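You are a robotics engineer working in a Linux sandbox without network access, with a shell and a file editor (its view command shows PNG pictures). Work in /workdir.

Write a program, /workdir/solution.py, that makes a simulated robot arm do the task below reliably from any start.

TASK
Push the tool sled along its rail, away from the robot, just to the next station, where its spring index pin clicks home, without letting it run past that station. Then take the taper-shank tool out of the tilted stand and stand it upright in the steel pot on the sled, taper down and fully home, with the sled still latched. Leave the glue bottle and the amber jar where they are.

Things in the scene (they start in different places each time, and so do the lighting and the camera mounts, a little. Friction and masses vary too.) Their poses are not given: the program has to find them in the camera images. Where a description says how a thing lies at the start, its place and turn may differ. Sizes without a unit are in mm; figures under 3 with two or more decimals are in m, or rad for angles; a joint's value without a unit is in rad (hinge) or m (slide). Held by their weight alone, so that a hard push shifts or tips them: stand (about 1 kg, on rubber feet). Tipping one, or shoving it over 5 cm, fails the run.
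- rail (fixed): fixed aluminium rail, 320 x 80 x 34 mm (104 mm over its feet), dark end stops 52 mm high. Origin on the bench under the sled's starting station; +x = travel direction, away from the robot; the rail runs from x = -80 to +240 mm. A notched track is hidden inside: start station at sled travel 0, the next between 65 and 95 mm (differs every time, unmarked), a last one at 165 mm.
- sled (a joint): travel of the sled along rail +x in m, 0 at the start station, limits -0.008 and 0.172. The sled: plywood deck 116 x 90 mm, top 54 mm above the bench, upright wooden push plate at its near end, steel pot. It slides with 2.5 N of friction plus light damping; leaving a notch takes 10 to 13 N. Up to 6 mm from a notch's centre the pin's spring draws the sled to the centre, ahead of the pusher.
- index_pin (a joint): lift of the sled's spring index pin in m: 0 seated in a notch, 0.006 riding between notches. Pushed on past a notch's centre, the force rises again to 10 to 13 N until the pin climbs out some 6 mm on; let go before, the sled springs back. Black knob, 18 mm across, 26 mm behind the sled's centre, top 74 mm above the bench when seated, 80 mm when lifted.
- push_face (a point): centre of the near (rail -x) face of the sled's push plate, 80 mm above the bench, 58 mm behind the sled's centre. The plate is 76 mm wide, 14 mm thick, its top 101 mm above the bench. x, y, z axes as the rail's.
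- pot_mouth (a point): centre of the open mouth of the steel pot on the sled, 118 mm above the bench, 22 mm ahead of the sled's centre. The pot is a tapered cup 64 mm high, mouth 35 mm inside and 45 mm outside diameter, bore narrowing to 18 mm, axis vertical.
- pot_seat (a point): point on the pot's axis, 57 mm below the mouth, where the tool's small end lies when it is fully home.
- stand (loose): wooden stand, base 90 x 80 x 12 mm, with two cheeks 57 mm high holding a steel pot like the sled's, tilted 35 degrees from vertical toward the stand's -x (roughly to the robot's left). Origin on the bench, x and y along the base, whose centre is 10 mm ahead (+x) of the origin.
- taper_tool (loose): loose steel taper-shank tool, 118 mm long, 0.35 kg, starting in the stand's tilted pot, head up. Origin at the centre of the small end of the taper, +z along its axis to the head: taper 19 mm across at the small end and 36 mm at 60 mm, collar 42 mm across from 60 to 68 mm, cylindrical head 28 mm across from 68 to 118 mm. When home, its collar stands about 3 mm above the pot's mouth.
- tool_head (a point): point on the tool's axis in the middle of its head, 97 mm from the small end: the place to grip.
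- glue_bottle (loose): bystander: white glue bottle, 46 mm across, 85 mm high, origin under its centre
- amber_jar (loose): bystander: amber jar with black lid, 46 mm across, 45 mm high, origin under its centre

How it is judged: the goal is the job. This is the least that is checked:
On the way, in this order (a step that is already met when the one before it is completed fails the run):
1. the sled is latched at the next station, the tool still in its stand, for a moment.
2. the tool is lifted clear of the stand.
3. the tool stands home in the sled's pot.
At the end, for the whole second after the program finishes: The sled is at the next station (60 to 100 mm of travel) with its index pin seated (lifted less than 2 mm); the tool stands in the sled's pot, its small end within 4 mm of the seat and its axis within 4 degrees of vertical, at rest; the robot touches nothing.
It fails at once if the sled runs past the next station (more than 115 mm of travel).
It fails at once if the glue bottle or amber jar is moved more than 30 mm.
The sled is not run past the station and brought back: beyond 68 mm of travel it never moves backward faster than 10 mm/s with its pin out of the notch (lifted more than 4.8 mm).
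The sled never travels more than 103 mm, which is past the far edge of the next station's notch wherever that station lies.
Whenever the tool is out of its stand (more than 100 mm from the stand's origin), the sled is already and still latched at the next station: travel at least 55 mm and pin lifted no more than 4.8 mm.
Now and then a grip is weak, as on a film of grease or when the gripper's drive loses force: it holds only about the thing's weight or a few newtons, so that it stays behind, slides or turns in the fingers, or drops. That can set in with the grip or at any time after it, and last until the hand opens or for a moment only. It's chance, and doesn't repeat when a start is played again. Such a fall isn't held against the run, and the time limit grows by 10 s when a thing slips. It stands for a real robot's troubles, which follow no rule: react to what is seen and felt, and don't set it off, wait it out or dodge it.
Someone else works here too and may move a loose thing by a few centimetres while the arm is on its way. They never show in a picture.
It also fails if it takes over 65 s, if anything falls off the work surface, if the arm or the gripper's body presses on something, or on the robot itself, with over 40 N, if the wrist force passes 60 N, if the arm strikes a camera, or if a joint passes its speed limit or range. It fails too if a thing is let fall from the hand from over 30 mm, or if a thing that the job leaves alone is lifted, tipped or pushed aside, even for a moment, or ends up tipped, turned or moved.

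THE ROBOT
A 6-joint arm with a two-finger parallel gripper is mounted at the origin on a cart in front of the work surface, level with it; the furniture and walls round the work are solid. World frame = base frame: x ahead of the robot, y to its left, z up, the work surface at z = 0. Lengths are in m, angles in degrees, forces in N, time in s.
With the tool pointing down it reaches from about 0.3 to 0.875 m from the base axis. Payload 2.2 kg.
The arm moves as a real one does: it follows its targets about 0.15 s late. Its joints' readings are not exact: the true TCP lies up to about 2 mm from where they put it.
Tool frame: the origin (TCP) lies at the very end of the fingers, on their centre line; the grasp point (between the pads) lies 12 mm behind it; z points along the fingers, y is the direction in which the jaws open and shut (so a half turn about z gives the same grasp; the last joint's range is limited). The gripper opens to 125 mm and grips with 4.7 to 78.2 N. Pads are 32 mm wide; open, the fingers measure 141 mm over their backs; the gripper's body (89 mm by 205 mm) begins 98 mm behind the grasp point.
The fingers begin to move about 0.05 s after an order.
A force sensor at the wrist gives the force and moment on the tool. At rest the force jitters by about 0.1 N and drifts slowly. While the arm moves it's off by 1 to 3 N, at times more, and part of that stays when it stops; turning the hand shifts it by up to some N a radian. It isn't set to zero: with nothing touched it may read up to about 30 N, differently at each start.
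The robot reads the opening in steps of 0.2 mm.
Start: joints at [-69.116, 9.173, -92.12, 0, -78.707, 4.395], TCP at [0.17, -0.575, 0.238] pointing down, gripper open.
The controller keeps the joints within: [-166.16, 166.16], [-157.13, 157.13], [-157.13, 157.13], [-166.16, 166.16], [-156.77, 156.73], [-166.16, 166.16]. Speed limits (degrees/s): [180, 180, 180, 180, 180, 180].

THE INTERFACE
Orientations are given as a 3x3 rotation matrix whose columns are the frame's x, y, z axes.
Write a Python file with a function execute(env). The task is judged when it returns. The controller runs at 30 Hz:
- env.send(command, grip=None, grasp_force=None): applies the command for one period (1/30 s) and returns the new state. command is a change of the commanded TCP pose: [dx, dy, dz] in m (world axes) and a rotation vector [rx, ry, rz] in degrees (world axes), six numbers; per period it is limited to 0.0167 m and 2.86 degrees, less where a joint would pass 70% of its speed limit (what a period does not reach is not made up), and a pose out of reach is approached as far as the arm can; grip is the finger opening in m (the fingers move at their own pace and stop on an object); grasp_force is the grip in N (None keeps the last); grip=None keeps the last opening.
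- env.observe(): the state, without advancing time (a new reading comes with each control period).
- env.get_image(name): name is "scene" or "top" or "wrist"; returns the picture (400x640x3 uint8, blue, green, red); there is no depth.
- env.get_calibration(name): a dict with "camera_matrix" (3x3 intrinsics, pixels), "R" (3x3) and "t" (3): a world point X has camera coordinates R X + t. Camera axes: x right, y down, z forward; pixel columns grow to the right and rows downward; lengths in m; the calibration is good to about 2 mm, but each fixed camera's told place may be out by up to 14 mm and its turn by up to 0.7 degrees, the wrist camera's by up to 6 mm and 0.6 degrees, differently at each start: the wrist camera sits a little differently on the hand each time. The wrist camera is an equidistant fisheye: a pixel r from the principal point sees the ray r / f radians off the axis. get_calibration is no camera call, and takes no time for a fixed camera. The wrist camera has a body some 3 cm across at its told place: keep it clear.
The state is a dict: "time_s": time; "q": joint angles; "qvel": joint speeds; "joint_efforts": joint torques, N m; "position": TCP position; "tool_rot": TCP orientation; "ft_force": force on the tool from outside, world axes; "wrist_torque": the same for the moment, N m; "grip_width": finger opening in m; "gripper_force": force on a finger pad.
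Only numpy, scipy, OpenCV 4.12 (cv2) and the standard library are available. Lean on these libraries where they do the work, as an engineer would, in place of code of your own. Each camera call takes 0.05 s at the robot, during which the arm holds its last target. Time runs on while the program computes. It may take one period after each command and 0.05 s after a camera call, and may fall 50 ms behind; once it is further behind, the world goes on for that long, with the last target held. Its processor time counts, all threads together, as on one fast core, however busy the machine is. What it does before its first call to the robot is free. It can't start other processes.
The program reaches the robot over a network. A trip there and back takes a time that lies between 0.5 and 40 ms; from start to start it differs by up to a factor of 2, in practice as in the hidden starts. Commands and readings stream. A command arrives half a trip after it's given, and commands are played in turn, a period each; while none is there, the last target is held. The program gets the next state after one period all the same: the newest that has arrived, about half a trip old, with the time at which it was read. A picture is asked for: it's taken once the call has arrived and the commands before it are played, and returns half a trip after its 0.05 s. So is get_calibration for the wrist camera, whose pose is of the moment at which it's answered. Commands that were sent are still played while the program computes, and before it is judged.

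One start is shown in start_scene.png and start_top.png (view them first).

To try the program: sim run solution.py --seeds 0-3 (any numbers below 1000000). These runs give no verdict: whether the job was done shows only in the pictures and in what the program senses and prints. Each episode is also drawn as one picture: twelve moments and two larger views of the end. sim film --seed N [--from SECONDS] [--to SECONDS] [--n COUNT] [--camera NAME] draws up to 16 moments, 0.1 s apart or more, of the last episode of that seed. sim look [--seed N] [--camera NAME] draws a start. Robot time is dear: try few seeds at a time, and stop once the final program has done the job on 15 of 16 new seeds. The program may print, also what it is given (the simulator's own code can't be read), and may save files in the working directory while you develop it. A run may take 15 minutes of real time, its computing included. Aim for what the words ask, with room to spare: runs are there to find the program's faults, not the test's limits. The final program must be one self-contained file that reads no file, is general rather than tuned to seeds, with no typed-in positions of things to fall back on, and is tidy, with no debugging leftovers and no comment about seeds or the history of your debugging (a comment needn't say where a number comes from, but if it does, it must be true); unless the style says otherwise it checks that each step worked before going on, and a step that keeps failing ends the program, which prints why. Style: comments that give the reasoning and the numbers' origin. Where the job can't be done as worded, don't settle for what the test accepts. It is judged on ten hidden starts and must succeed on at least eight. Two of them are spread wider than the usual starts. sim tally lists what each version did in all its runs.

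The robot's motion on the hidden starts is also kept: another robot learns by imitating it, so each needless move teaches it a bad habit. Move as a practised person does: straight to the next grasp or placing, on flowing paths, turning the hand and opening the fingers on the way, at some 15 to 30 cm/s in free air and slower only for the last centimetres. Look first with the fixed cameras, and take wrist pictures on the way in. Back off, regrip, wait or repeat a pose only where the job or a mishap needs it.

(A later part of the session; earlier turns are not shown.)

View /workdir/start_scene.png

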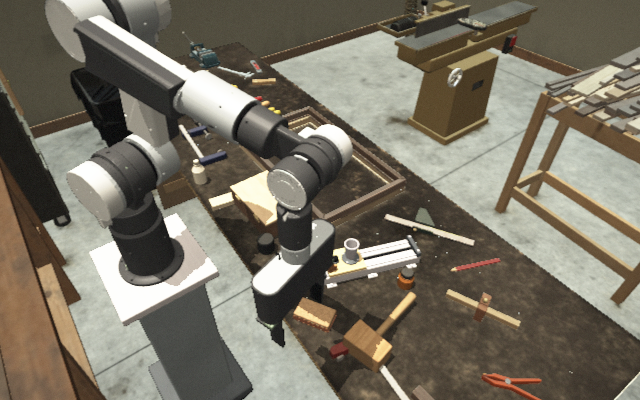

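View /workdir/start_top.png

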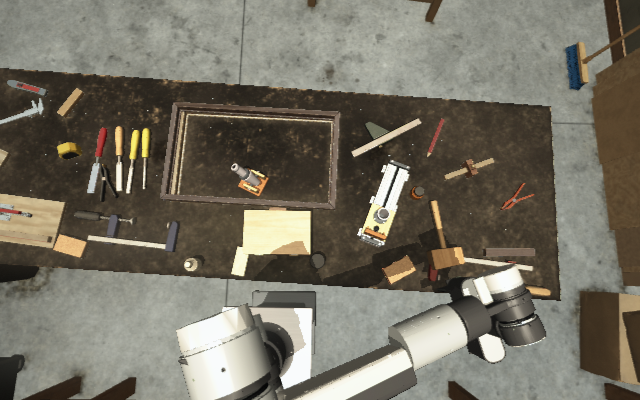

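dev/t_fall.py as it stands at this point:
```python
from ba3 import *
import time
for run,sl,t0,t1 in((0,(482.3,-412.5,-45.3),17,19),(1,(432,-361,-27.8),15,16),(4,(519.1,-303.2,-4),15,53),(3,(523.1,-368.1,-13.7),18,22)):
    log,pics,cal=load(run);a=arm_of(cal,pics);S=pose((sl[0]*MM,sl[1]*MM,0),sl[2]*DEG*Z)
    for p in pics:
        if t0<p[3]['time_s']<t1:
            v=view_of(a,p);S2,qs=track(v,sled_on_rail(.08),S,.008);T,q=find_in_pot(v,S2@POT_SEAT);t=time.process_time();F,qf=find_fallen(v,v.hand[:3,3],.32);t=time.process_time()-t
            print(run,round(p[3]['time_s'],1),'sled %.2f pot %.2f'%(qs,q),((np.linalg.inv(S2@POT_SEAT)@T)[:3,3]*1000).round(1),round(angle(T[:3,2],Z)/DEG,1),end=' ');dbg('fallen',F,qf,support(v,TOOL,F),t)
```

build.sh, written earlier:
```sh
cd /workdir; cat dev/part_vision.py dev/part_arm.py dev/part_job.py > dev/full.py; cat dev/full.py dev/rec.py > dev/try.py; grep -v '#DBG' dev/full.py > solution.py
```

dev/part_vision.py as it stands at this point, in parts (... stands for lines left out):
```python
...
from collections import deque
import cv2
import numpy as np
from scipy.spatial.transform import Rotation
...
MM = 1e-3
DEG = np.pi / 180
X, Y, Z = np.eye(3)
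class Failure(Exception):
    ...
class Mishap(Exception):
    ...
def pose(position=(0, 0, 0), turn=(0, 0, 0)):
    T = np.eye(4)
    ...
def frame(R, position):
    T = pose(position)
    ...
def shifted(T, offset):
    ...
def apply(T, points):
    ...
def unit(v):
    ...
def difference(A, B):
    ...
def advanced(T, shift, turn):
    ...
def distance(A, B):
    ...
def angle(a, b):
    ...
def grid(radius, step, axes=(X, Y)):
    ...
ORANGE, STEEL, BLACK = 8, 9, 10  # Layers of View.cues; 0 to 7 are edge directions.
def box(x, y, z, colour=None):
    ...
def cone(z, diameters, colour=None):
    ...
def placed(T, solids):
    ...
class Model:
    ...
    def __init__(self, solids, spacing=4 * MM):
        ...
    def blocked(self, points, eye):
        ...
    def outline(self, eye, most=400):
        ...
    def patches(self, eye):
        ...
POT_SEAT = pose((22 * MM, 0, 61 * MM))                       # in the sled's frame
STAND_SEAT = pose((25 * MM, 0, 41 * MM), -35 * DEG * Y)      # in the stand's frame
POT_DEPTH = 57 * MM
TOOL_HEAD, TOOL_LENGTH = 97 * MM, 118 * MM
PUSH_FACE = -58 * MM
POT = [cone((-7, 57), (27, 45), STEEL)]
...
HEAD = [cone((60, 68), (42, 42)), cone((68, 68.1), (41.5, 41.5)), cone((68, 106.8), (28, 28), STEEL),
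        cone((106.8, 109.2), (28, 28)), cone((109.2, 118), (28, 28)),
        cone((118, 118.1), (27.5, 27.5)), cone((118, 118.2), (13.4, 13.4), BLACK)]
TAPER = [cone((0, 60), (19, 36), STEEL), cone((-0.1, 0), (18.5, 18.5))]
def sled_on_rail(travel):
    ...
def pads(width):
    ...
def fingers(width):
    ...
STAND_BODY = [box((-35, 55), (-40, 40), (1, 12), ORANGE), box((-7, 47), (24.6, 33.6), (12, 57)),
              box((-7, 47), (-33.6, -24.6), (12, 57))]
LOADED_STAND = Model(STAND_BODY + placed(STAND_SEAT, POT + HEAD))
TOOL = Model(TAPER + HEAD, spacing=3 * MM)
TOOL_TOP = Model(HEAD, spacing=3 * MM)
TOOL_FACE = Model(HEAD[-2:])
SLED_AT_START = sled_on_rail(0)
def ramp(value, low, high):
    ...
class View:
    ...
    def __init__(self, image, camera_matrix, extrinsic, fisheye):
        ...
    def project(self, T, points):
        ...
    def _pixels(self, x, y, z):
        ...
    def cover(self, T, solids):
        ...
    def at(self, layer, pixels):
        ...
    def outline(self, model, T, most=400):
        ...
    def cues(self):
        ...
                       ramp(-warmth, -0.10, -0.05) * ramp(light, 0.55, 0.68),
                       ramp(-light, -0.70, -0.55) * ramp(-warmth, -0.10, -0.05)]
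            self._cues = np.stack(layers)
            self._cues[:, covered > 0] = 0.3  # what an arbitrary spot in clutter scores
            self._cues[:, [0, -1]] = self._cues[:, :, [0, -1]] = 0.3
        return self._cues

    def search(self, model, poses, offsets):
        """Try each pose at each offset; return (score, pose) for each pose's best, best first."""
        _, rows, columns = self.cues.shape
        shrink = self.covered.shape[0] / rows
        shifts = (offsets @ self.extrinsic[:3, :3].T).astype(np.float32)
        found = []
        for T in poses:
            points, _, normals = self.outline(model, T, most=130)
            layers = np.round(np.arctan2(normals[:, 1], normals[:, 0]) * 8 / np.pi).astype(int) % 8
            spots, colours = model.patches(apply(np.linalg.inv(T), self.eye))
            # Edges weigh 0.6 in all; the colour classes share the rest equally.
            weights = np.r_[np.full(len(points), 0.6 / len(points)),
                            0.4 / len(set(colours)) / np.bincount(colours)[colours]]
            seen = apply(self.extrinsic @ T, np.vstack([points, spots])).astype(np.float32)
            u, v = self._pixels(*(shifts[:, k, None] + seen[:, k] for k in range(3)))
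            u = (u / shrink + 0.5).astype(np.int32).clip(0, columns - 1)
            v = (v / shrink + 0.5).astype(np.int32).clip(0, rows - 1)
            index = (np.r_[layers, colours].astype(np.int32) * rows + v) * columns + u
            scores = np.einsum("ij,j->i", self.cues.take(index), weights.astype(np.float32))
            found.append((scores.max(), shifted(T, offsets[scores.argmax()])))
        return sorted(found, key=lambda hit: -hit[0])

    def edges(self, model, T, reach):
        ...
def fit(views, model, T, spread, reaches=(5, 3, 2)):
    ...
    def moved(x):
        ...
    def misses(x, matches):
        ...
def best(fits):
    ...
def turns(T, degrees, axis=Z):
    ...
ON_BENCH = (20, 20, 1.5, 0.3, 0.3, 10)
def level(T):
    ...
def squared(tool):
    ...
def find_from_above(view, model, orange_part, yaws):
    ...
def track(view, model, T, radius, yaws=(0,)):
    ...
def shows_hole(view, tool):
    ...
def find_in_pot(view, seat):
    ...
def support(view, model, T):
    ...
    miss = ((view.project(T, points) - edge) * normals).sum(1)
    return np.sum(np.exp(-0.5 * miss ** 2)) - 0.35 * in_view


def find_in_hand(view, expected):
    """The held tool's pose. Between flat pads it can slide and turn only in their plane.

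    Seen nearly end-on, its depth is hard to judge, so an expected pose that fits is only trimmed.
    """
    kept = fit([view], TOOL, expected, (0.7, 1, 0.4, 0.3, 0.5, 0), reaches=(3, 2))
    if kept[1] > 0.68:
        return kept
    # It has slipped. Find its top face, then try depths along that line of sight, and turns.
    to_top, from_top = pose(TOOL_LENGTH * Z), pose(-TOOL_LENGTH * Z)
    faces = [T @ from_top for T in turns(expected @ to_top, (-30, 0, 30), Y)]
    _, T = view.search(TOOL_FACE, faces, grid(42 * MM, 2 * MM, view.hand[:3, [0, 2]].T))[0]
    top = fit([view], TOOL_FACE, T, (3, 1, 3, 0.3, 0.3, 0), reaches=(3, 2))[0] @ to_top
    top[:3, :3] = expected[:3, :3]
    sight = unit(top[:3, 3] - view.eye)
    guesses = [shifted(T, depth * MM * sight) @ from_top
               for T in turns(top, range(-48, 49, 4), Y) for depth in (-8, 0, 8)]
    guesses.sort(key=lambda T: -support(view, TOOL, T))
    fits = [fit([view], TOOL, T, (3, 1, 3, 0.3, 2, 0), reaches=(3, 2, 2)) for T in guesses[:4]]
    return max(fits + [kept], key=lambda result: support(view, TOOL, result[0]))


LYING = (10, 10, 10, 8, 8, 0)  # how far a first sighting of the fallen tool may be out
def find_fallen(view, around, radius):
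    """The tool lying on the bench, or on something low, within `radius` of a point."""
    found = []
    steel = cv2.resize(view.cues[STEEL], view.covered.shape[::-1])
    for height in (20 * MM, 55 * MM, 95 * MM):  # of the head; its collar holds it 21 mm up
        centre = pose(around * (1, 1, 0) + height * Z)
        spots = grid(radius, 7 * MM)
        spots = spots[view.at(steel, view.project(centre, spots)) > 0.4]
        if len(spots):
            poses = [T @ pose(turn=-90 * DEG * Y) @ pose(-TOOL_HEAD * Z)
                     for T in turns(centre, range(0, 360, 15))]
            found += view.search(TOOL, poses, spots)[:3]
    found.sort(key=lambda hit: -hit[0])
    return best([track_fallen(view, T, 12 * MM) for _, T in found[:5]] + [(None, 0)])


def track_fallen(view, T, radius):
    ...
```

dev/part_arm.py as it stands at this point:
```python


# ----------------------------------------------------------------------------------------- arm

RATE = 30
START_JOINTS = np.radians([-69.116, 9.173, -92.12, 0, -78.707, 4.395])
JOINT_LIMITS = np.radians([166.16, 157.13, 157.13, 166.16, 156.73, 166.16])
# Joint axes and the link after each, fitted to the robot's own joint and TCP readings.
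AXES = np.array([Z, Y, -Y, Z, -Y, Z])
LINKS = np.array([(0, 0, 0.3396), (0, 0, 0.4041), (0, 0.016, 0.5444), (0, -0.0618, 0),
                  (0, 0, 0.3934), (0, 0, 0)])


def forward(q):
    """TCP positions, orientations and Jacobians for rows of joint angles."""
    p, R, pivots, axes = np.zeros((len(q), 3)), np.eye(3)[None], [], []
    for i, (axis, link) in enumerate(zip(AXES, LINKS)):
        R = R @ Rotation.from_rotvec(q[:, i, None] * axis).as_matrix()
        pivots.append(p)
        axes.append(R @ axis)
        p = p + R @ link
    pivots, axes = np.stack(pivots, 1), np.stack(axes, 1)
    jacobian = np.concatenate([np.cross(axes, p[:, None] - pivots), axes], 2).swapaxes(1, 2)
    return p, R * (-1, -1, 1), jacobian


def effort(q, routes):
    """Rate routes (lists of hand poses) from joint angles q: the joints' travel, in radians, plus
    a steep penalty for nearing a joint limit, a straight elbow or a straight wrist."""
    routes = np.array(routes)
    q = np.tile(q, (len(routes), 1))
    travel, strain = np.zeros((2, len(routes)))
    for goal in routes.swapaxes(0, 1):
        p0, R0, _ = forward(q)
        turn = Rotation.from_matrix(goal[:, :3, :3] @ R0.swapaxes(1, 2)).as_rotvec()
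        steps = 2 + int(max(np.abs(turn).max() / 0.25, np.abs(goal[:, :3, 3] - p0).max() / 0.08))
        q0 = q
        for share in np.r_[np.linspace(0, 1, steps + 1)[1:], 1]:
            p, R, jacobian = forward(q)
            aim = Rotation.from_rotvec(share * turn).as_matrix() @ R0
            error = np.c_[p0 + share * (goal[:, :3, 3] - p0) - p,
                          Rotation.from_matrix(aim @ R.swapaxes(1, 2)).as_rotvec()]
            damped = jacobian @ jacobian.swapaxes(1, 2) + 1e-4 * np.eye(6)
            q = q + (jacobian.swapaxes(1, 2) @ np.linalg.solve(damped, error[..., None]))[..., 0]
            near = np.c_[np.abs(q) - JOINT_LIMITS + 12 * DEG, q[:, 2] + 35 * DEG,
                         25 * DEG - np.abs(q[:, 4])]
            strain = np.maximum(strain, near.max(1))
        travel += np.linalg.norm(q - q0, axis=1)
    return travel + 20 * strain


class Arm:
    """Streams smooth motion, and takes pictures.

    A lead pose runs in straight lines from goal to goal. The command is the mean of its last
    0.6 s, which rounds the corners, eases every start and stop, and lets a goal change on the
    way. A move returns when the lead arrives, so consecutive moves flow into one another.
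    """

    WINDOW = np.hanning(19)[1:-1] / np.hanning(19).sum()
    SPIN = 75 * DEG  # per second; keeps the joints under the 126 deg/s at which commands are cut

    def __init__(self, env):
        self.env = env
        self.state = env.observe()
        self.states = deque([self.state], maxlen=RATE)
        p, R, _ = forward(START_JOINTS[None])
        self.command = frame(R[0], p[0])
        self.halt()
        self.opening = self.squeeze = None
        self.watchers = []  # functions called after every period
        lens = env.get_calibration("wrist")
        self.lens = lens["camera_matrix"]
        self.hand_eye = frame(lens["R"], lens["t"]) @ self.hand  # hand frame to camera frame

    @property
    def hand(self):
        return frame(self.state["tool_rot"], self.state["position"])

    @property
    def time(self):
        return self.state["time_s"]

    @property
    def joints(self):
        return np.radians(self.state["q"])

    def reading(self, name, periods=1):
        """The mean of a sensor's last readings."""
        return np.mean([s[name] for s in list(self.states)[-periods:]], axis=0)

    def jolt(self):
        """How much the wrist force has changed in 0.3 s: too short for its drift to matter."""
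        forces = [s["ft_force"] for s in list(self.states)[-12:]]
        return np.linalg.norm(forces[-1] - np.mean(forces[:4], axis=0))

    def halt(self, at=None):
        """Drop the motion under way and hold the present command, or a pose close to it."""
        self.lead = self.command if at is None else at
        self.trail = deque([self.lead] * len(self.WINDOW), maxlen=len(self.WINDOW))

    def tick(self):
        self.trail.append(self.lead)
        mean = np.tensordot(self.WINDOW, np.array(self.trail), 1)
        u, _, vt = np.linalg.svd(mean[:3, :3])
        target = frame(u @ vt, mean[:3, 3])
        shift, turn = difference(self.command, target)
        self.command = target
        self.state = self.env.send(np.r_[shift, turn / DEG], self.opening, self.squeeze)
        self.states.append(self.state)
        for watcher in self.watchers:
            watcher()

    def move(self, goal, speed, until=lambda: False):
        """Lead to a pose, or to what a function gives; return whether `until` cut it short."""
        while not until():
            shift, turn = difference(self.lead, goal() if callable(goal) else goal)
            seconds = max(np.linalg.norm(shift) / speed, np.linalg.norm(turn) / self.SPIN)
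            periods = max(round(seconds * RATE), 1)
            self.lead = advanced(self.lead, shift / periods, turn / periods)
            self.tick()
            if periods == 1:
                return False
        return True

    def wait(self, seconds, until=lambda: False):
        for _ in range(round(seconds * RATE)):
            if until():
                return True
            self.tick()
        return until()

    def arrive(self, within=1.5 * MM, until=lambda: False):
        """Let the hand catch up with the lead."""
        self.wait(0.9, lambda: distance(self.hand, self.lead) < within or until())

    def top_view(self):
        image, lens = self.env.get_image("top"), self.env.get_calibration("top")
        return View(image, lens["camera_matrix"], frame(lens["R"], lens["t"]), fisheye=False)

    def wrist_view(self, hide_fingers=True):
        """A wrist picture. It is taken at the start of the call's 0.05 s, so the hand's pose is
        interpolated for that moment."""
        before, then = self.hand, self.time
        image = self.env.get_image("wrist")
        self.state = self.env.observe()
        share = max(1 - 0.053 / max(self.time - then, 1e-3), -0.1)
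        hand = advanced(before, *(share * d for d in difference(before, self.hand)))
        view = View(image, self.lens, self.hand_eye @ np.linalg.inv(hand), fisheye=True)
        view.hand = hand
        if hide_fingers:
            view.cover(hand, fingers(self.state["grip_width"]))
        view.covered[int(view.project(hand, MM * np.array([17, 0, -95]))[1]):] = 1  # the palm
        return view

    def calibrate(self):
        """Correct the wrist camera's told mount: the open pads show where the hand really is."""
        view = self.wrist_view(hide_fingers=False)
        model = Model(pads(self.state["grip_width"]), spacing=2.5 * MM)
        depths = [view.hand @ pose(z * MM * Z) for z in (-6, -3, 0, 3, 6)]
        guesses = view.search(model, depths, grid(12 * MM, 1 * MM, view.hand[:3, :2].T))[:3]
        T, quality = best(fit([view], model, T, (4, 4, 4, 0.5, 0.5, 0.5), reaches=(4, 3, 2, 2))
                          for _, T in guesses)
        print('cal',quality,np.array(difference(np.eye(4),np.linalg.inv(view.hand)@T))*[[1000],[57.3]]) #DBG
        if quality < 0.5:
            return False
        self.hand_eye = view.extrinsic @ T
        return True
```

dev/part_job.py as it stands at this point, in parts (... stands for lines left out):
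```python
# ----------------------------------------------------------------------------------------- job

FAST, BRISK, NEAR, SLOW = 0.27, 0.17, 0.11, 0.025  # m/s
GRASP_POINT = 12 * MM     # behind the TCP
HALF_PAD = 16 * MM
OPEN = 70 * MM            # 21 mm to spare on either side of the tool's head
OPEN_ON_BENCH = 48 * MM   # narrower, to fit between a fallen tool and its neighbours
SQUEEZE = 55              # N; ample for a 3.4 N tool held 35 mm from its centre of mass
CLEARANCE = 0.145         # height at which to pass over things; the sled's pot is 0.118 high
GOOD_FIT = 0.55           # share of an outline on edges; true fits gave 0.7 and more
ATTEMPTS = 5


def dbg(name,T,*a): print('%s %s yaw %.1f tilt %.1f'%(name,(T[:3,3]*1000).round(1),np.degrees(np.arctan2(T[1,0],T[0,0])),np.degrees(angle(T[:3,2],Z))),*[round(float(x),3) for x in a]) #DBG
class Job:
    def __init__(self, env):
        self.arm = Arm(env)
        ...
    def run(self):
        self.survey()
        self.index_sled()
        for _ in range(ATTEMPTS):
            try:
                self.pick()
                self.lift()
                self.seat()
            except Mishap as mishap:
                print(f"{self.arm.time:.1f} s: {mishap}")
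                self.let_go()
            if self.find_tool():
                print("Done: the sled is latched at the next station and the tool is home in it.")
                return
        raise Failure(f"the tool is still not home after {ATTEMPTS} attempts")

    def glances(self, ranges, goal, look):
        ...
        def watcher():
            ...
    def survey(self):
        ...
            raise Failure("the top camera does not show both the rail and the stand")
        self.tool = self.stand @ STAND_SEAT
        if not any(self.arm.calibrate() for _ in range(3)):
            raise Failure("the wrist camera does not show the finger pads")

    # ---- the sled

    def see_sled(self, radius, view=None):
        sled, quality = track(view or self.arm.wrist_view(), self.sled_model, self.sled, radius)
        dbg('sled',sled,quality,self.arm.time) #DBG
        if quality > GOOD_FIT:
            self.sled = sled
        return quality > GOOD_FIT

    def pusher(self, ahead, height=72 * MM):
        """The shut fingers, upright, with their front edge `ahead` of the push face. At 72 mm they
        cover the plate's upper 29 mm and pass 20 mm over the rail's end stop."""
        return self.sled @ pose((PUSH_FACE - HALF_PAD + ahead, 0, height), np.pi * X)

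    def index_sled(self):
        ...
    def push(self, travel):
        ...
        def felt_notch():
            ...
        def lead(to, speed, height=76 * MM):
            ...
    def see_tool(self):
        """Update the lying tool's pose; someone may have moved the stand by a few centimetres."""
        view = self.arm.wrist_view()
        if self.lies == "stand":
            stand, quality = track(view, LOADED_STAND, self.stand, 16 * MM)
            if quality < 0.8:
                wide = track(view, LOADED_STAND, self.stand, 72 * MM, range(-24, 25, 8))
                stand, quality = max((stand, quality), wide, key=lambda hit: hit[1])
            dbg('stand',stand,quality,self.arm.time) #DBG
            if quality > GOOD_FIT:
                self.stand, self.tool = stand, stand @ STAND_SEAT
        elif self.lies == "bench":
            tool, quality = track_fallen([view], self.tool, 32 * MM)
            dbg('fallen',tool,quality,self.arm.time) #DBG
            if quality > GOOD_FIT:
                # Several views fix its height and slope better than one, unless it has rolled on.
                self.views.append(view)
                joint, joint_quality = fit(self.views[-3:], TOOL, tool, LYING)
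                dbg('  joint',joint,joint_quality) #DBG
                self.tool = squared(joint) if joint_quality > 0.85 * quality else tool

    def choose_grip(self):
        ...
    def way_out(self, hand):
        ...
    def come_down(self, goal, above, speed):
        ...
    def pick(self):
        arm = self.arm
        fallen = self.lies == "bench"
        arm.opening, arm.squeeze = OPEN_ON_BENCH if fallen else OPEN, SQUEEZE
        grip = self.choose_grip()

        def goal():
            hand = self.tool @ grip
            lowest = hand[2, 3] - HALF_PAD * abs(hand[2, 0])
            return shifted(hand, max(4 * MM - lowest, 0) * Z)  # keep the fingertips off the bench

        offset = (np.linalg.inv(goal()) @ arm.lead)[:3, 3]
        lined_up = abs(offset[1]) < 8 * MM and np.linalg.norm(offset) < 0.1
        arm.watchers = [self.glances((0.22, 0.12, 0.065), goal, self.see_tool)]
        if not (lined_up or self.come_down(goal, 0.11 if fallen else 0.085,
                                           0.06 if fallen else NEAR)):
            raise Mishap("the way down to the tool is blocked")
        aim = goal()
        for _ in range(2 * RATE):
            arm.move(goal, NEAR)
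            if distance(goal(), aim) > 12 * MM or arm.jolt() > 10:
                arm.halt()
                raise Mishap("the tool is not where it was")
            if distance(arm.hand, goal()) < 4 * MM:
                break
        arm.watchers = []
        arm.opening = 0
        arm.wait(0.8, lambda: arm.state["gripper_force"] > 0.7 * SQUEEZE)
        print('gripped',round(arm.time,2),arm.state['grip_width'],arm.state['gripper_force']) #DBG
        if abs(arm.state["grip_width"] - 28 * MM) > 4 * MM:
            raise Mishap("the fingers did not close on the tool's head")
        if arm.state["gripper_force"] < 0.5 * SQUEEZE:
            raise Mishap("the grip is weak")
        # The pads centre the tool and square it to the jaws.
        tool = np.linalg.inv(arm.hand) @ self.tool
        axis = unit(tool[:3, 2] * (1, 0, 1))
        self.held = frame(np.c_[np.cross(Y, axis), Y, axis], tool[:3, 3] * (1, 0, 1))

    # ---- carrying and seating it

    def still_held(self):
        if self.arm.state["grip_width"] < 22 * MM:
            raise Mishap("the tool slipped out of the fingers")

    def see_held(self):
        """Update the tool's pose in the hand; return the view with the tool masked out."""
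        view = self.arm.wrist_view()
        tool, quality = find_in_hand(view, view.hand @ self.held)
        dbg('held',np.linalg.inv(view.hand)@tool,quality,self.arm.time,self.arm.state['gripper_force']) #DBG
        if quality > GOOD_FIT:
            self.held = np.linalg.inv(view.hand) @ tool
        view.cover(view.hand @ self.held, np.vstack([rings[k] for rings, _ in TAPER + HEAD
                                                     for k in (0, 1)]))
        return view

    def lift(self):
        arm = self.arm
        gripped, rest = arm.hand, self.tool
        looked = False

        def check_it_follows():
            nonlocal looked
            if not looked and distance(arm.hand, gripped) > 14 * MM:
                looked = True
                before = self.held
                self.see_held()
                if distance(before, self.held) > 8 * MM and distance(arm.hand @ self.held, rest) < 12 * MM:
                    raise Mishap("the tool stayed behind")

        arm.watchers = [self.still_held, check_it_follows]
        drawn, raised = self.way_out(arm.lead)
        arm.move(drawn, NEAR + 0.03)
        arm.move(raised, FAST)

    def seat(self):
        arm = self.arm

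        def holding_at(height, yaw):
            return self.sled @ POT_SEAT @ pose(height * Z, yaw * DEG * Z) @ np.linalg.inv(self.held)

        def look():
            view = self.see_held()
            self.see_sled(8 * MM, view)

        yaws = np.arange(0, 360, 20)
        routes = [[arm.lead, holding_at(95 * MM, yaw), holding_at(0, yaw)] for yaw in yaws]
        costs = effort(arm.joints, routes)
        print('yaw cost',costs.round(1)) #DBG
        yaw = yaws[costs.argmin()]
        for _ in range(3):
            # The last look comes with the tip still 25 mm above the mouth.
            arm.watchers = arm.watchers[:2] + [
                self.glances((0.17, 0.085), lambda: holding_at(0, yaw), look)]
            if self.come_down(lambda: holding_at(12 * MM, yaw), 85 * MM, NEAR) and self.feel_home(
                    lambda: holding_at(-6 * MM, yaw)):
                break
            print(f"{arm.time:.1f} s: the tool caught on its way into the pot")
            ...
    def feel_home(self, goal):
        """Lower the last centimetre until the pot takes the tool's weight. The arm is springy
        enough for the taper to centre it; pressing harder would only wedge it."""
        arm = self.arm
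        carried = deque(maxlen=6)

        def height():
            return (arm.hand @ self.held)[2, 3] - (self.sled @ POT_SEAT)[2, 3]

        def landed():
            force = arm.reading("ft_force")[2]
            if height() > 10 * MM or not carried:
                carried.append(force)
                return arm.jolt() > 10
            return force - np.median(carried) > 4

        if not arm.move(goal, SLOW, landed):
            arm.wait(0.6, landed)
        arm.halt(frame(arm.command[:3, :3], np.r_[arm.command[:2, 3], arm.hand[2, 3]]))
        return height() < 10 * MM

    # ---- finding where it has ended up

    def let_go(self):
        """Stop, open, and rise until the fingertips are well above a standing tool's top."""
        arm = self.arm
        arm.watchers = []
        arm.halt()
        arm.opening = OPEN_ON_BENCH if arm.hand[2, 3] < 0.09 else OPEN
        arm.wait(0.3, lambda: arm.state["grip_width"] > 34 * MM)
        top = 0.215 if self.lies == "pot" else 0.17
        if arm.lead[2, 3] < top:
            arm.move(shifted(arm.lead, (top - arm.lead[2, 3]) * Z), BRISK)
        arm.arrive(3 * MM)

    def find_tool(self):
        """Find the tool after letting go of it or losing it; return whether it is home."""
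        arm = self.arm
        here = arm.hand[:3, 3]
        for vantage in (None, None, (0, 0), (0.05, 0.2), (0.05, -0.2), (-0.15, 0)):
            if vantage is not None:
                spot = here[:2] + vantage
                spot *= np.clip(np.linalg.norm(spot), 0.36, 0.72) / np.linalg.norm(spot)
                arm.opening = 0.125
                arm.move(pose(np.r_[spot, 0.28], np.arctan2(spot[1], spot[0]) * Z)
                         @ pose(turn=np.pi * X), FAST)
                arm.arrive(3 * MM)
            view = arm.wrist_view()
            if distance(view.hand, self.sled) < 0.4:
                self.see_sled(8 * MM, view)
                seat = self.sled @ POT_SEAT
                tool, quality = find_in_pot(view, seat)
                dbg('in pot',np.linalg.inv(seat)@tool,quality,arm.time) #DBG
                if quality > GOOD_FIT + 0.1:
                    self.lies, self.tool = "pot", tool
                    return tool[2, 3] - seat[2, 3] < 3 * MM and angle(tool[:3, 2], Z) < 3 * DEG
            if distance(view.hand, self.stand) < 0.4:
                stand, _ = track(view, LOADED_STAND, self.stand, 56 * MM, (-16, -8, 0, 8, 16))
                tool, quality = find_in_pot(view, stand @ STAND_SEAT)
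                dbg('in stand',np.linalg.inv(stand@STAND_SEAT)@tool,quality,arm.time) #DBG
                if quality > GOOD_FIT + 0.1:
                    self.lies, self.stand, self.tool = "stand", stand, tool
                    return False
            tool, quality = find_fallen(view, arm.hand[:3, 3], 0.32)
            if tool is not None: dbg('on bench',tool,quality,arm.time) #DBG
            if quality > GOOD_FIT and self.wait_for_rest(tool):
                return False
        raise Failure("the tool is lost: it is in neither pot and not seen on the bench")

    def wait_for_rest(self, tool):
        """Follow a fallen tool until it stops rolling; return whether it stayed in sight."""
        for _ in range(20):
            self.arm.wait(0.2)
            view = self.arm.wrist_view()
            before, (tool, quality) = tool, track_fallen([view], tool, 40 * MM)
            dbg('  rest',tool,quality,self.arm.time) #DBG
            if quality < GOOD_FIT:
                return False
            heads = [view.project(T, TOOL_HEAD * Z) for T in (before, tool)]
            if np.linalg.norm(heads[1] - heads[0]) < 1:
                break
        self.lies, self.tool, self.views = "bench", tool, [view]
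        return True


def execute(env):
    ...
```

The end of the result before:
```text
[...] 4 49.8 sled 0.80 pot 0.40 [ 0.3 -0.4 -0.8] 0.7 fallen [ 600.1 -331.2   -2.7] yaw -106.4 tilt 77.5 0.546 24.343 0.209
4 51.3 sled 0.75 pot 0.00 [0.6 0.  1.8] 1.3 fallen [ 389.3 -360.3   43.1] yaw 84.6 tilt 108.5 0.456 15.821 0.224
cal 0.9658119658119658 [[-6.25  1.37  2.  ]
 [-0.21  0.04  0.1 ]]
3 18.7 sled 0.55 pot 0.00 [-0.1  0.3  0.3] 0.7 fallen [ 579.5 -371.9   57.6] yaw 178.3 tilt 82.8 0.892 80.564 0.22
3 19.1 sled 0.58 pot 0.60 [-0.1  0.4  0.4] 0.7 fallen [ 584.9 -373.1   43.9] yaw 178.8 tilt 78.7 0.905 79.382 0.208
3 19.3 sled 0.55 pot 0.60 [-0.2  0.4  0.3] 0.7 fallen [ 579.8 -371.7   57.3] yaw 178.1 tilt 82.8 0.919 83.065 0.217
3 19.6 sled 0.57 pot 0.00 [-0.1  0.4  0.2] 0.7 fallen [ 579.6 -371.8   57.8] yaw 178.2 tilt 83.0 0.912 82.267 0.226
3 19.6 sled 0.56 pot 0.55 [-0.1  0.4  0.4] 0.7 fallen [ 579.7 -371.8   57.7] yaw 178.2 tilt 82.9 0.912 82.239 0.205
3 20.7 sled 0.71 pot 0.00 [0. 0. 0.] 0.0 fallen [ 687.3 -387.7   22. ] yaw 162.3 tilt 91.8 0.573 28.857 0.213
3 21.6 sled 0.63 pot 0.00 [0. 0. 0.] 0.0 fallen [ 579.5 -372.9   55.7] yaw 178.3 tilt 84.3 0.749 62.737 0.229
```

```bash
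cd /workdir; python3 - <<'E'
s=open('dev/part_vision.py').read()
s=s.replace('''    Seen nearly end-on, its depth is hard to judge, so an expected pose that fits is only trimmed.
''','''    Seen nearly end-on, its depth is hard to judge, so the expected pose is only trimmed, unless
    another one fits clearly better.
''')
s=s.replace("if kept[1] > 0.68:","if kept[1] > 0.78:").replace("# It has slipped. Find","# It may have slipped. Find")
s=s.replace('''    return max(fits + [kept], key=lambda result: support(view, TOOL, result[0]))
''','''    slipped = max(fits, key=lambda result: support(view, TOOL, result[0]))
    return slipped if support(view, TOOL, slipped[0]) > 1.15 * support(view, TOOL, kept[0]) else kept
''')
s=s.replace('''    def search(self, model, poses, offsets):
        """Try each pose at each offset; return (score, pose) for each pose's best, best first."""''','''    def search(self, model, poses, offsets, places=1):
        """Try each pose at each offset; return (score, pose) for its best places, best first."""''')
s=s.replace('''            found.append((scores.max(), shifted(T, offsets[scores.argmax()])))
''','''            for _ in range(places):
                offset = offsets[scores.argmax()]
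                found.append((scores.max(), shifted(T, offset)))
                scores[np.linalg.norm(offsets - offset, axis=1) < 30 * MM] = 0
''')
s=s.replace('''            found += view.search(TOOL, poses, spots)[:3]
    found.sort(key=lambda hit: -hit[0])
    return best([track_fallen(view, T, 12 * MM) for _, T in found[:5]] + [(None, 0)])
''','''            found += [fit([view], TOOL, T, LYING)[0]
                      for _, T in view.search(TOOL, poses, spots, places=4)[:20]]
    found.sort(key=lambda T: -support(view, TOOL, T))
    return best([track_fallen(view, T, 12 * MM) for T in found[:4]] + [(None, 0)])
''')
open('dev/part_vision.py','w').write(s)

s=open('dev/part_arm.py').read()
s=s.replace('''        self.command = target
''','''        # The controller forgets what it cuts from a command, so stay inside its limits per period
        # (16.7 mm, 2.86 degrees, and 4.2 degrees at a joint) and catch up afterwards.
        joint_steps = np.linalg.lstsq(forward(self.joints[None])[2][0], np.r_[shift, turn], 1e-4)[0]
        excess = max(1, np.linalg.norm(shift) / (16 * MM), np.linalg.norm(turn) / (2.8 * DEG),
                     np.abs(joint_steps).max() / (3.6 * DEG))
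        shift, turn = shift / excess, turn / excess
        self.command = advanced(self.command, shift, turn)
''')
s=s.replace("  # per second; keeps the joints under the 126 deg/s at which commands are cut","  # the hand's top turning speed, per second")
open('dev/part_arm.py','w').write(s)

s=open('dev/part_job.py').read()
s=s.replace('''                self.pick()
                self.lift()
                self.seat()
''','''                self.pick()
                if not self.lift():
                    print(f"{self.arm.time:.1f} s: the grip is weak; gripping again")
                    continue
                self.seat()
''')
s=s.replace("SQUEEZE = 55              # N; ample","SQUEEZE = 65              # N; ample")
s=s.replace("GOOD_FIT = 0.55           # share of an outline on edges; true fits gave 0.7 and more","""GOOD_FIT = 0.55           # share of an outline on edges that confirms a thing where it is expected
SURE_FIT = 0.7            # and that identifies the tool where it is not; clutter reached 0.64""")
s=s.replace("ATTEMPTS = 5","ATTEMPTS = 6")
s=s.replace('''    def see_sled(self, radius, view=None):
        sled, quality = track(view or self.arm.wrist_view(), self.sled_model, self.sled, radius)
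''','''    def see_sled(self, radius):
        sled, quality = track(self.arm.wrist_view(), self.sled_model, self.sled, radius)
''')
s=s.replace('''    def pusher(''','''    def trim_sled(self, view):
        """The latched sled stays put; only the robot's errors, of up to 2 mm, change with its pose."""
        sled, quality = fit([view], self.sled_model, self.sled, (1, 1, 0.7, 0.1, 0.1, 0.3), (3, 2))
        dbg('sled trim',sled,quality,self.arm.time) #DBG
        if quality > GOOD_FIT:
            self.sled = sled

    def pusher(''',1)
s=s.replace('''            tool, quality = track_fallen([view], self.tool, 32 * MM)
            dbg('fallen',tool,quality,self.arm.time) #DBG
            if quality > GOOD_FIT:''','''            tool, quality = track_fallen(view, self.tool, 32 * MM)
            dbg('fallen',tool,quality,self.arm.time) #DBG
            if quality > SURE_FIT:''')
s=s.replace('''        if arm.state["gripper_force"] < 0.5 * SQUEEZE:
            raise Mishap("the grip is weak")
''','')
i=s.index('    def see_held');j=s.index('    def seat(')
s=s[:i]+'''    def see_held(self):
        """Update the tool's pose in the hand; return the view, with hand and tool masked out."""
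        view = self.arm.wrist_view(hide_fingers=False)
        jaws = fingers(self.arm.state["grip_width"])
        view.screen = Model(jaws, spacing=1), view.hand
        tool, quality = find_in_hand(view, view.hand @ self.held)
        dbg('held',np.linalg.inv(view.hand)@tool,quality,self.arm.time,self.arm.state['gripper_force']) #DBG
        if quality > GOOD_FIT:
            self.held = np.linalg.inv(view.hand) @ tool
        view.cover(view.hand, jaws + placed(self.held, TAPER + HEAD))
        return view

    def lift(self):
        """Draw the tool out and up. If the grip proves weak in the first centimetres, set the tool
        down again, open, and return False."""
        arm = self.arm
        gripped, as_gripped, looked = arm.hand, self.held, False

        def slipping():
            nonlocal looked
            risen = distance(arm.hand, gripped)
            if not looked and risen > 12 * MM:
                looked = True
                self.see_held()
                return distance(as_gripped, self.held) > 7 * MM
            return risen < 25 * MM and arm.state["gripper_force"] < 0.5 * SQUEEZE

        arm.watchers = [self.still_held]
        drawn, raised = self.way_out(arm.lead)
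        if not (arm.move(drawn, 0.14, slipping) or arm.move(raised, FAST, slipping)):
            return True
        arm.halt()
        arm.wait(0.2)
        if distance(arm.hand, gripped) > 4 * MM:
            self.see_held()
            height = (arm.hand @ self.held)[2, 3] - self.tool[2, 3]
            share = np.clip(height / (arm.hand[2, 3] - gripped[2, 3]), 0, 1)
            if height > 4 * MM:
                arm.move(shifted(arm.lead, share * difference(arm.hand, gripped)[0]), 0.06)
                arm.arrive(3 * MM)
        self.open()
        return False

'''+s[j:]
s=s.replace('''        def look():
            view = self.see_held()
            self.see_sled(8 * MM, view)

''','''        def look():
            view = self.see_held()
            if distance(view.hand, holding_at(0, yaw)) < 0.1:
                self.trim_sled(view)

''')
s=s.replace('''            arm.watchers = arm.watchers[:2] + [
                self.glances((0.17, 0.085), lambda: holding_at(0, yaw), look)]''','''            arm.watchers = [self.still_held,
                            self.glances((0.17, 0.085), lambda: holding_at(0, yaw), look)]''')
s=s.replace("lambda: holding_at(-6 * MM, yaw)","lambda: holding_at(-12 * MM, yaw)")
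s=s.replace("the tool caught on its way into the pot","the tool did not meet its seat; lining it up again")
s=s.replace('''            if height() > 10 * MM or not carried:''','''            if height() > 13 * MM or not carried:''')
s=s.replace('''        if not arm.move(goal, SLOW, landed):
            arm.wait(0.6, landed)
''','''        felt = arm.move(goal, SLOW, landed) or arm.wait(0.6, landed)
''').replace("return height() < 10 * MM","return felt and height() < 13 * MM")
s=s.replace('''    def let_go(self):
        """Stop, open, and rise until the fingertips are well above a standing tool's top."""
        arm = self.arm
        arm.watchers = []
        arm.halt()
        arm.opening = OPEN_ON_BENCH if arm.hand[2, 3] < 0.09 else OPEN
        arm.wait(0.3, lambda: arm.state["grip_width"] > 34 * MM)
''','''    def open(self):
        arm = self.arm
        arm.watchers = []
        arm.halt()
        arm.opening = OPEN_ON_BENCH if arm.hand[2, 3] < 0.09 else OPEN
        arm.wait(0.3, lambda: arm.state["grip_width"] > 34 * MM)

    def let_go(self):
        """Stop, open, and rise until the fingertips are well above a standing tool's top."""
        arm = self.arm
        self.open()
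''')
s=s.replace("self.see_sled(8 * MM, view)","self.trim_sled(view)")
s=s.replace('''                if quality > GOOD_FIT + 0.1:
                    self.lies, self.tool = "pot", tool''','''                if quality > (GOOD_FIT if self.lies == "pot" else SURE_FIT):
                    self.lies, self.tool = "pot", tool''')
s=s.replace("quality > GOOD_FIT + 0.1","quality > SURE_FIT")
s=s.replace("if quality > GOOD_FIT and self.wait_for_rest","if quality > SURE_FIT and self.wait_for_rest")
s=s.replace("track_fallen([view], tool, 40 * MM)","track_fallen(view, tool, 40 * MM)").replace('''            if quality < GOOD_FIT:
                return False''','''            if quality < SURE_FIT:
                return False''')
open('dev/part_job.py','w').write(s)
E
sh dev/build.sh; python3 dev/t_fall.py | cut -c1-10,50-200 | grep fallen | awk '{print $1,$2,$(NF-2),$NF}' | tr '\n' ';'; echo; sim run dev/try.py --seeds 1-8 | grep -v -e 'cost' -e '^     \['
```

```text

seed 1: ran (15.36 s, 0.25 s of it while the program computed)
  peaks (forces smoothed over 0.04 s; joint_speed as a share of its limit): {'wrist_N': 22.36, 'joint_speed': 0.27}
  printed:
    top sled [ 435.9 -280.4   -0.1] yaw -3.8 tilt 0.0 0.847
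    top stand [438.2 159.5  -0.1] yaw -88.6 tilt 0.0 0.781
    cal 0.9495798319327731 [[-4.01 -3.87  0.3 ]
    sled [ 446.5 -296.2   -0.8] yaw -3.6 tilt 0.0 0.843 1.55
    sled [ 446.2 -299.8   -0.1] yaw -4.0 tilt 0.1 0.906 2.033
    sled [ 520.8 -303.7   -0.2] yaw -3.7 tilt 0.1 0.839 5.117
    pushed 70.3 clicked True travel 74.7
    stand [449.3 142.4  -0.3] yaw -88.3 tilt 0.0 0.878 6.608
    stand [449.4 142.1   0.2] yaw -88.0 tilt 0.2 0.898 7.058
    stand [449.  141.7  -0.2] yaw -88.0 tilt 0.2 0.825 7.617
    gripped 8.52 0.026989 65.04798409994692
    held [ 0.2  0.1 85.5] yaw 180.0 tilt 179.9 0.857 9.067 64.996
    held [ 0.1  0.  85.5] yaw 180.0 tilt 179.9 0.87 11.125 64.995
    held [ 0.1  0.1 85.5] yaw 180.0 tilt 179.8 0.829 11.808 64.996
    sled trim [ 519.8 -304.1   -0.1] yaw -3.8 tilt 0.1 0.78 11.808
    tip [0.1 0.1 0.6] yaw -160.0 tilt 0.0 12.942
    sled trim [ 519.7 -304.    -0.2] yaw -3.9 tilt 0.1 0.743 14.058
    in pot [-0.3 -0.2 -0.4] yaw -0.0 tilt 0.2 0.826 14.058
    Done: the sled is latched at the next station and the tool is home in it.
    data/run_6_819.pkl
seed 2: ran (16.32 s, 0.19 s of it while the program computed)
  peaks (forces smoothed over 0.04 s; joint_speed as a share of its limit): {'wrist_N': 22.21, 'joint_speed': 0.25}
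  printed:
    top sled [ 453.6 -347.1   -0.1] yaw -13.6 tilt 0.0 0.805
    top stand [407.8 208.3  -0. ] yaw -101.0 tilt 0.0 0.789
    cal 0.9658119658119658 [[-6.25  1.38  1.9 ]
    sled [ 443.9 -350.1   -0.3] yaw -13.8 tilt 0.0 0.824 1.383
    sled [ 444.7 -347.8   -0.2] yaw -13.1 tilt 0.0 0.724 1.842
    sled [ 524.4 -369.5    0.3] yaw -13.7 tilt 0.1 0.836 5.258
    pushed 78.2 clicked True travel 82.6
    stand [397.2 202.6  -0.1] yaw -100.9 tilt 0.0 0.897 7.108
    stand [397.6 202.4   0.4] yaw -100.8 tilt 0.1 0.859 7.558
    stand [397.2 201.5  -0.3] yaw -100.6 tilt 0.2 0.888 8.15
    gripped 9.05 0.027186 65.00618107616901
    held [ 0.1  0.1 85.5] yaw -180.0 tilt 179.9 0.821 9.6 64.954
    held [-0.1  0.  85.5] yaw 180.0 tilt 179.9 0.905 12.117 64.953
    held [-0.2 -0.1 85.5] yaw 180.0 tilt 179.8 0.85 12.808 64.955
    sled trim [ 523.9 -369.6    0.3] yaw -13.7 tilt 0.1 0.793 12.808
    tip [0.  0.2 1.1] yaw -160.0 tilt 0.0 13.908
    sled trim [ 523.8 -369.4    0.3] yaw -13.8 tilt 0.1 0.702 15.025
    in pot [-0.3 -0.2 -0.2] yaw 0.0 tilt 0.3 0.852 15.025
    Done: the sled is latched at the next station and the tool is home in it.
    data/run_8_924.pkl
seed 3: ran (15.35 s, 0.28 s of it while the program computed)
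  peaks (forces smoothed over 0.04 s; joint_speed as a share of its limit): {'wrist_N': 22.91, 'joint_speed': 0.22}
  printed:
    top sled [ 452.4 -417.1   -0.1] yaw -25.9 tilt 0.0 0.809
    top stand [617.1  54.7  -0. ] yaw -104.8 tilt 0.0 0.836
    cal 0.983739837398374 [[-1.66  0.3  -1.06]
    sled [ 452.9 -405.4   -0.4] yaw -25.9 tilt 0.0 0.878 1.283
    sled [ 452.1 -406.4    0.1] yaw -25.9 tilt 0.0 0.811 1.775
    sled [ 513.7 -434.7    0.2] yaw -25.7 tilt 0.1 0.825 4.625
    pushed 62.4 clicked True travel 67.8
    stand [618.4  64.9   0.2] yaw -105.1 tilt 0.1 0.913 6.208
    stand [617.7  65.    0.5] yaw -105.0 tilt 0.1 0.901 6.767
    stand [617.   64.6   0.1] yaw -104.8 tilt 0.1 0.786 7.317
    gripped 8.22 0.026989 65.04850773140788
    held [ 0.2  0.1 85.6] yaw 180.0 tilt 179.9 0.835 8.767 64.996
    held [ 0.1  0.1 85.6] yaw 180.0 tilt 179.8 0.81 11.025 64.995
    held [-0.1  0.2 85.6] yaw 180.0 tilt 179.7 0.731 11.708 64.997
    sled trim [ 512.9 -434.5    0.3] yaw -25.7 tilt 0.0 0.722 11.708
    tip [-0.1  0.1  0.4] yaw -140.0 tilt 0.0 12.933
    sled trim [ 512.8 -434.4    0.2] yaw -25.8 tilt 0.0 0.724 14.05
    in pot [-0.2 -0.1  0.1] yaw -0.0 tilt 0.2 0.841 14.05
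    Done: the sled is latched at the next station and the tool is home in it.
    data/run_5_680.pkl
seed 4: ran (16.36 s, 0.18 s of it while the program computed)
  peaks (forces smoothed over 0.04 s; joint_speed as a share of its limit): {'wrist_N': 23.71, 'joint_speed': 0.28}
  printed:
    top sled [ 346.6 -315.5   -0.1] yaw -28.4 tilt 0.0 0.853
    top stand [430.  199.6  -0.1] yaw -100.9 tilt 0.0 0.857
    cal 0.9703703703703703 [[-0.44  0.42  5.97]
    sled [ 359.1 -322.2   -0.9] yaw -27.8 tilt 0.1 0.877 1.375
    sled [ 358.5 -323.4    0. ] yaw -27.7 tilt 0.0 0.825 1.867
    sled [ 432.8 -361.2   -0. ] yaw -27.6 tilt 0.1 0.841 5.45
    pushed 80.8 clicked True travel 83.3
    stand [437.4 200.9   0.1] yaw -99.8 tilt 0.1 0.961 7.208
    stand [438.4 198.2   0.1] yaw -100.0 tilt 0.1 0.881 7.692
    stand [437.9 198.1   0.1] yaw -99.8 tilt 0.1 0.806 8.242
    gripped 9.14 0.026989 65.05455236881971
    held [ 0.1  0.  85.5] yaw -180.0 tilt 179.9 0.808 9.7 64.999
    held [-0.   0.  85.5] yaw 180.0 tilt 179.9 0.796 12.15 64.998
    held [-0.1  0.1 85.5] yaw 180.0 tilt 179.8 0.835 12.833 64.998
    sled trim [ 431.5 -361.1    0. ] yaw -27.7 tilt 0.0 0.827 12.833
    tip [0.2 0.2 0.9] yaw -160.0 tilt 0.0 13.933
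    sled trim [ 431.2 -360.9   -0. ] yaw -27.7 tilt 0.0 0.745 15.058
    in pot [-0.1  0.  -0.4] yaw -0.0 tilt 0.2 0.746 15.058
    Done: the sled is latched at the next station and the tool is home in it.
    data/run_7_136.pkl
seed 5: ran (15.85 s, 0.24 s of it while the program computed)
  peaks (forces smoothed over 0.04 s; joint_speed as a share of its limit): {'wrist_N': 23.19, 'joint_speed': 0.26}
  printed:
    top sled [ 388.5 -325.8   -0.1] yaw -23.9 tilt 0.0 0.829
    top stand [431.  227.6  -0.1] yaw -109.7 tilt 0.0 0.841
    cal 0.9712230215827338 [[ 2.43  1.78  3.7 ]
    sled [ 392.3 -325.6   -1. ] yaw -23.0 tilt 0.1 0.863 1.442
    sled [ 391.2 -329.1    0. ] yaw -23.3 tilt 0.0 0.876 1.925
    sled [ 453.1 -353.9   -0. ] yaw -23.2 tilt 0.0 0.855 4.775
    pushed 62.2 clicked True travel 66.8
    stand [431.6 230.2  -0.2] yaw -109.9 tilt 0.0 0.904 6.6
    stand [431.1 229.9  -0.1] yaw -110.0 tilt 0.1 0.813 7.117
    stand [430.5 230.4  -0.2] yaw -109.7 tilt 0.2 0.809 7.642
    gripped 8.57 0.026989 65.03367849625647
    held [-0.1  0.1 85.5] yaw -180.0 tilt 179.8 0.847 9.125 64.984
    held [-0.2  0.1 85.5] yaw 180.0 tilt 179.9 0.857 11.642 64.983
    held [-0.5  0.  85.5] yaw 180.0 tilt 179.9 0.879 12.333 64.984
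    sled trim [ 452.3 -353.7    0. ] yaw -23.2 tilt 0.0 0.775 12.333
    tip [0.3 0.2 1.3] yaw -160.0 tilt 0.0 13.433
    sled trim [ 452.2 -353.4   -0. ] yaw -23.3 tilt 0.0 0.661 14.55
    in pot [-0.2 -0.  -0.2] yaw 0.0 tilt 0.2 0.837 14.55
    Done: the sled is latched at the next station and the tool is home in it.
    data/run_9_601.pkl
seed 6: ran (17.23 s, 0.18 s of it while the program computed)
  peaks (forces smoothed over 0.04 s; joint_speed as a share of its limit): {'wrist_N': 23.37, 'joint_speed': 0.21}
  printed:
    top sled [ 474.1 -410.7   -0.1] yaw -32.8 tilt 0.0 0.809
    top stand [640.4  52.9  -0. ] yaw -92.7 tilt 0.0 0.835
    cal 0.9666666666666667 [[-2.13  2.   -2.98]
    sled [ 474.4 -406.6   -0.3] yaw -33.1 tilt 0.0 0.882 1.375
    sled [ 474.9 -405.2    0.2] yaw -32.7 tilt 0.1 0.837 1.833
    sled [ 553.8 -457.6    0.1] yaw -32.9 tilt 0.1 0.819 5.75
    pushed 89.1 clicked True travel 94.7
    stand [643.6  55.5   0.1] yaw -93.2 tilt 0.0 0.872 7.333
    stand [642.8  57.4   0.2] yaw -92.9 tilt 0.2 0.864 7.858
    stand [642.5  55.3   0.2] yaw -93.0 tilt 0.1 0.852 8.408
    gripped 9.28 0.026989 65.05674314685166
    9.8 s: the grip is weak; gripping again
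    stand [642.5  55.3   0.7] yaw -92.9 tilt 0.1 0.898 9.925
    gripped 10.19 0.026989 65.04818595014513
    held [-0.6  0.1 88.3] yaw 180.0 tilt 179.9 0.936 10.783 64.996
    held [-0.7  0.1 88.3] yaw 180.0 tilt 179.9 0.927 13.067 64.994
    held [-0.8  0.1 88.3] yaw 180.0 tilt 179.8 0.868 13.75 64.995
    sled trim [ 552.8 -457.6    0.1] yaw -32.9 tilt 0.0 0.751 13.75
    tip [-0.1  0.5  1.2] yaw -140.0 tilt 0.0 14.85
    sled trim [ 552.8 -457.4    0.1] yaw -32.9 tilt 0.0 0.713 15.933
    in pot [-0.2 -0.1  0.2] yaw -0.0 tilt 0.1 0.783 15.933
    Done: the sled is latched at the next station and the tool is home in it.
    data/run_10_830.pkl
seed 7: ran (15.74 s, 0.18 s of it while the program computed)
  peaks (forces smoothed over 0.04 s; joint_speed as a share of its limit): {'wrist_N': 23.23, 'joint_speed': 0.25}
  printed:
    top sled [ 455.3 -302.2   -0.1] yaw -16.0 tilt 0.0 0.838
    top stand [461.2 191.   -0.1] yaw -99.4 tilt 0.0 0.847
    cal 0.967479674796748 [[-2.18 -1.11 -0.35]
    sled [ 451.7 -302.4   -0.6] yaw -16.4 tilt 0.1 0.869 1.508
    sled [ 451.9 -303.2   -0.2] yaw -16.1 tilt 0.0 0.839 1.992
    sled [ 523.4 -322.9   -0.1] yaw -16.0 tilt 0.1 0.823 5.108
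    pushed 69.0 clicked True travel 74.2
    stand [459.8 192.6  -0. ] yaw -100.0 tilt 0.1 0.92 6.7
    stand [461.2 190.5  -0.1] yaw -100.1 tilt 0.1 0.866 7.217
    stand [460.9 190.   -0.1] yaw -99.8 tilt 0.2 0.803 7.767
    gripped 8.67 0.026989 65.04041159525514
    held [ 0.3  0.1 85.5] yaw 180.0 tilt 179.9 0.833 9.217 64.99
    held [ 0.1  0.1 85.5] yaw 180.0 tilt 179.8 0.837 11.5 64.989
    held [ 0.   0.1 85.5] yaw 180.0 tilt 179.7 0.808 12.192 64.99
    sled trim [ 522.5 -323.5    0. ] yaw -16.1 tilt 0.1 0.774 12.192
    tip [-0.1  0.3  0.5] yaw -160.0 tilt 0.0 13.325
    sled trim [ 522.2 -323.5    0. ] yaw -16.2 tilt 0.1 0.754 14.442
    in pot [-0.2  0.  -0.5] yaw -0.0 tilt 0.3 0.822 14.442
    Done: the sled is latched at the next station and the tool is home in it.
    data/run_11_597.pkl
seed 8: ran (16.54 s, 0.21 s of it while the program computed)
  peaks (forces smoothed over 0.04 s; joint_speed as a share of its limit): {'wrist_N': 23.85, 'joint_speed': 0.3}
  printed:
    top sled [ 438.3 -313.7   -0.1] yaw -34.7 tilt 0.0 0.837
    top stand [660.5 123.1  -0. ] yaw -128.9 tilt 0.0 0.831
    cal 1.0 [[-3.37 -1.55  0.  ]
    sled [ 440.2 -306.8   -0.9] yaw -34.8 tilt 0.0 0.835 1.567
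    sled [ 439.7 -307.8   -0.2] yaw -34.4 tilt 0.0 0.747 2.083
    sled [ 514.8 -359.1    0.6] yaw -34.6 tilt 0.1 0.816 5.908
    pushed 85.9 clicked True travel 90.9
    stand [659.6 130.    0.7] yaw -128.8 tilt 0.1 0.907 7.492
    stand [659.6 130.1   0.9] yaw -128.8 tilt 0.1 0.854 8.008
    stand [658.7 129.4   0.2] yaw -128.9 tilt 0.2 0.834 8.525
    gripped 9.49 0.027186 65.02712328918278
    held [-8.4  0.2 85.3] yaw -180.0 tilt 175.0 0.891 10.05 64.975
    held [-8.6  0.2 85.3] yaw 180.0 tilt 175.0 0.911 12.3 64.975
    held [-8.7  0.2 85.2] yaw 180.0 tilt 174.9 0.901 13.017 64.976
    sled trim [ 514.2 -359.2    0.6] yaw -34.6 tilt 0.1 0.792 13.017
    tip [-0.2  0.3  0.3] yaw -140.0 tilt 0.0 14.117
    sled trim [ 514.2 -359.     0.6] yaw -34.7 tilt 0.1 0.688 15.242
    in pot [-0.3 -0.2 -0.7] yaw 0.0 tilt 0.2 0.848 15.242
    Done: the sled is latched at the next station and the tool is home in it.
    data/run_12_18.pkl
seed 1 drawn, picture: /workdir/pics/film_15_1.png
seed 2 drawn, picture: /workdir/pics/film_15_2.png
seed 3 drawn, picture: /workdir/pics/film_15_3.png
seed 4 drawn, picture: /workdir/pics/film_15_4.png
seed 5 drawn, picture: /workdir/pics/film_15_5.png
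seed 6 drawn, picture: /workdir/pics/film_15_6.png
seed 7 drawn, picture: /workdir/pics/film_15_7.png
seed 8 drawn, picture: /workdir/pics/film_15_8.png
8 run
```

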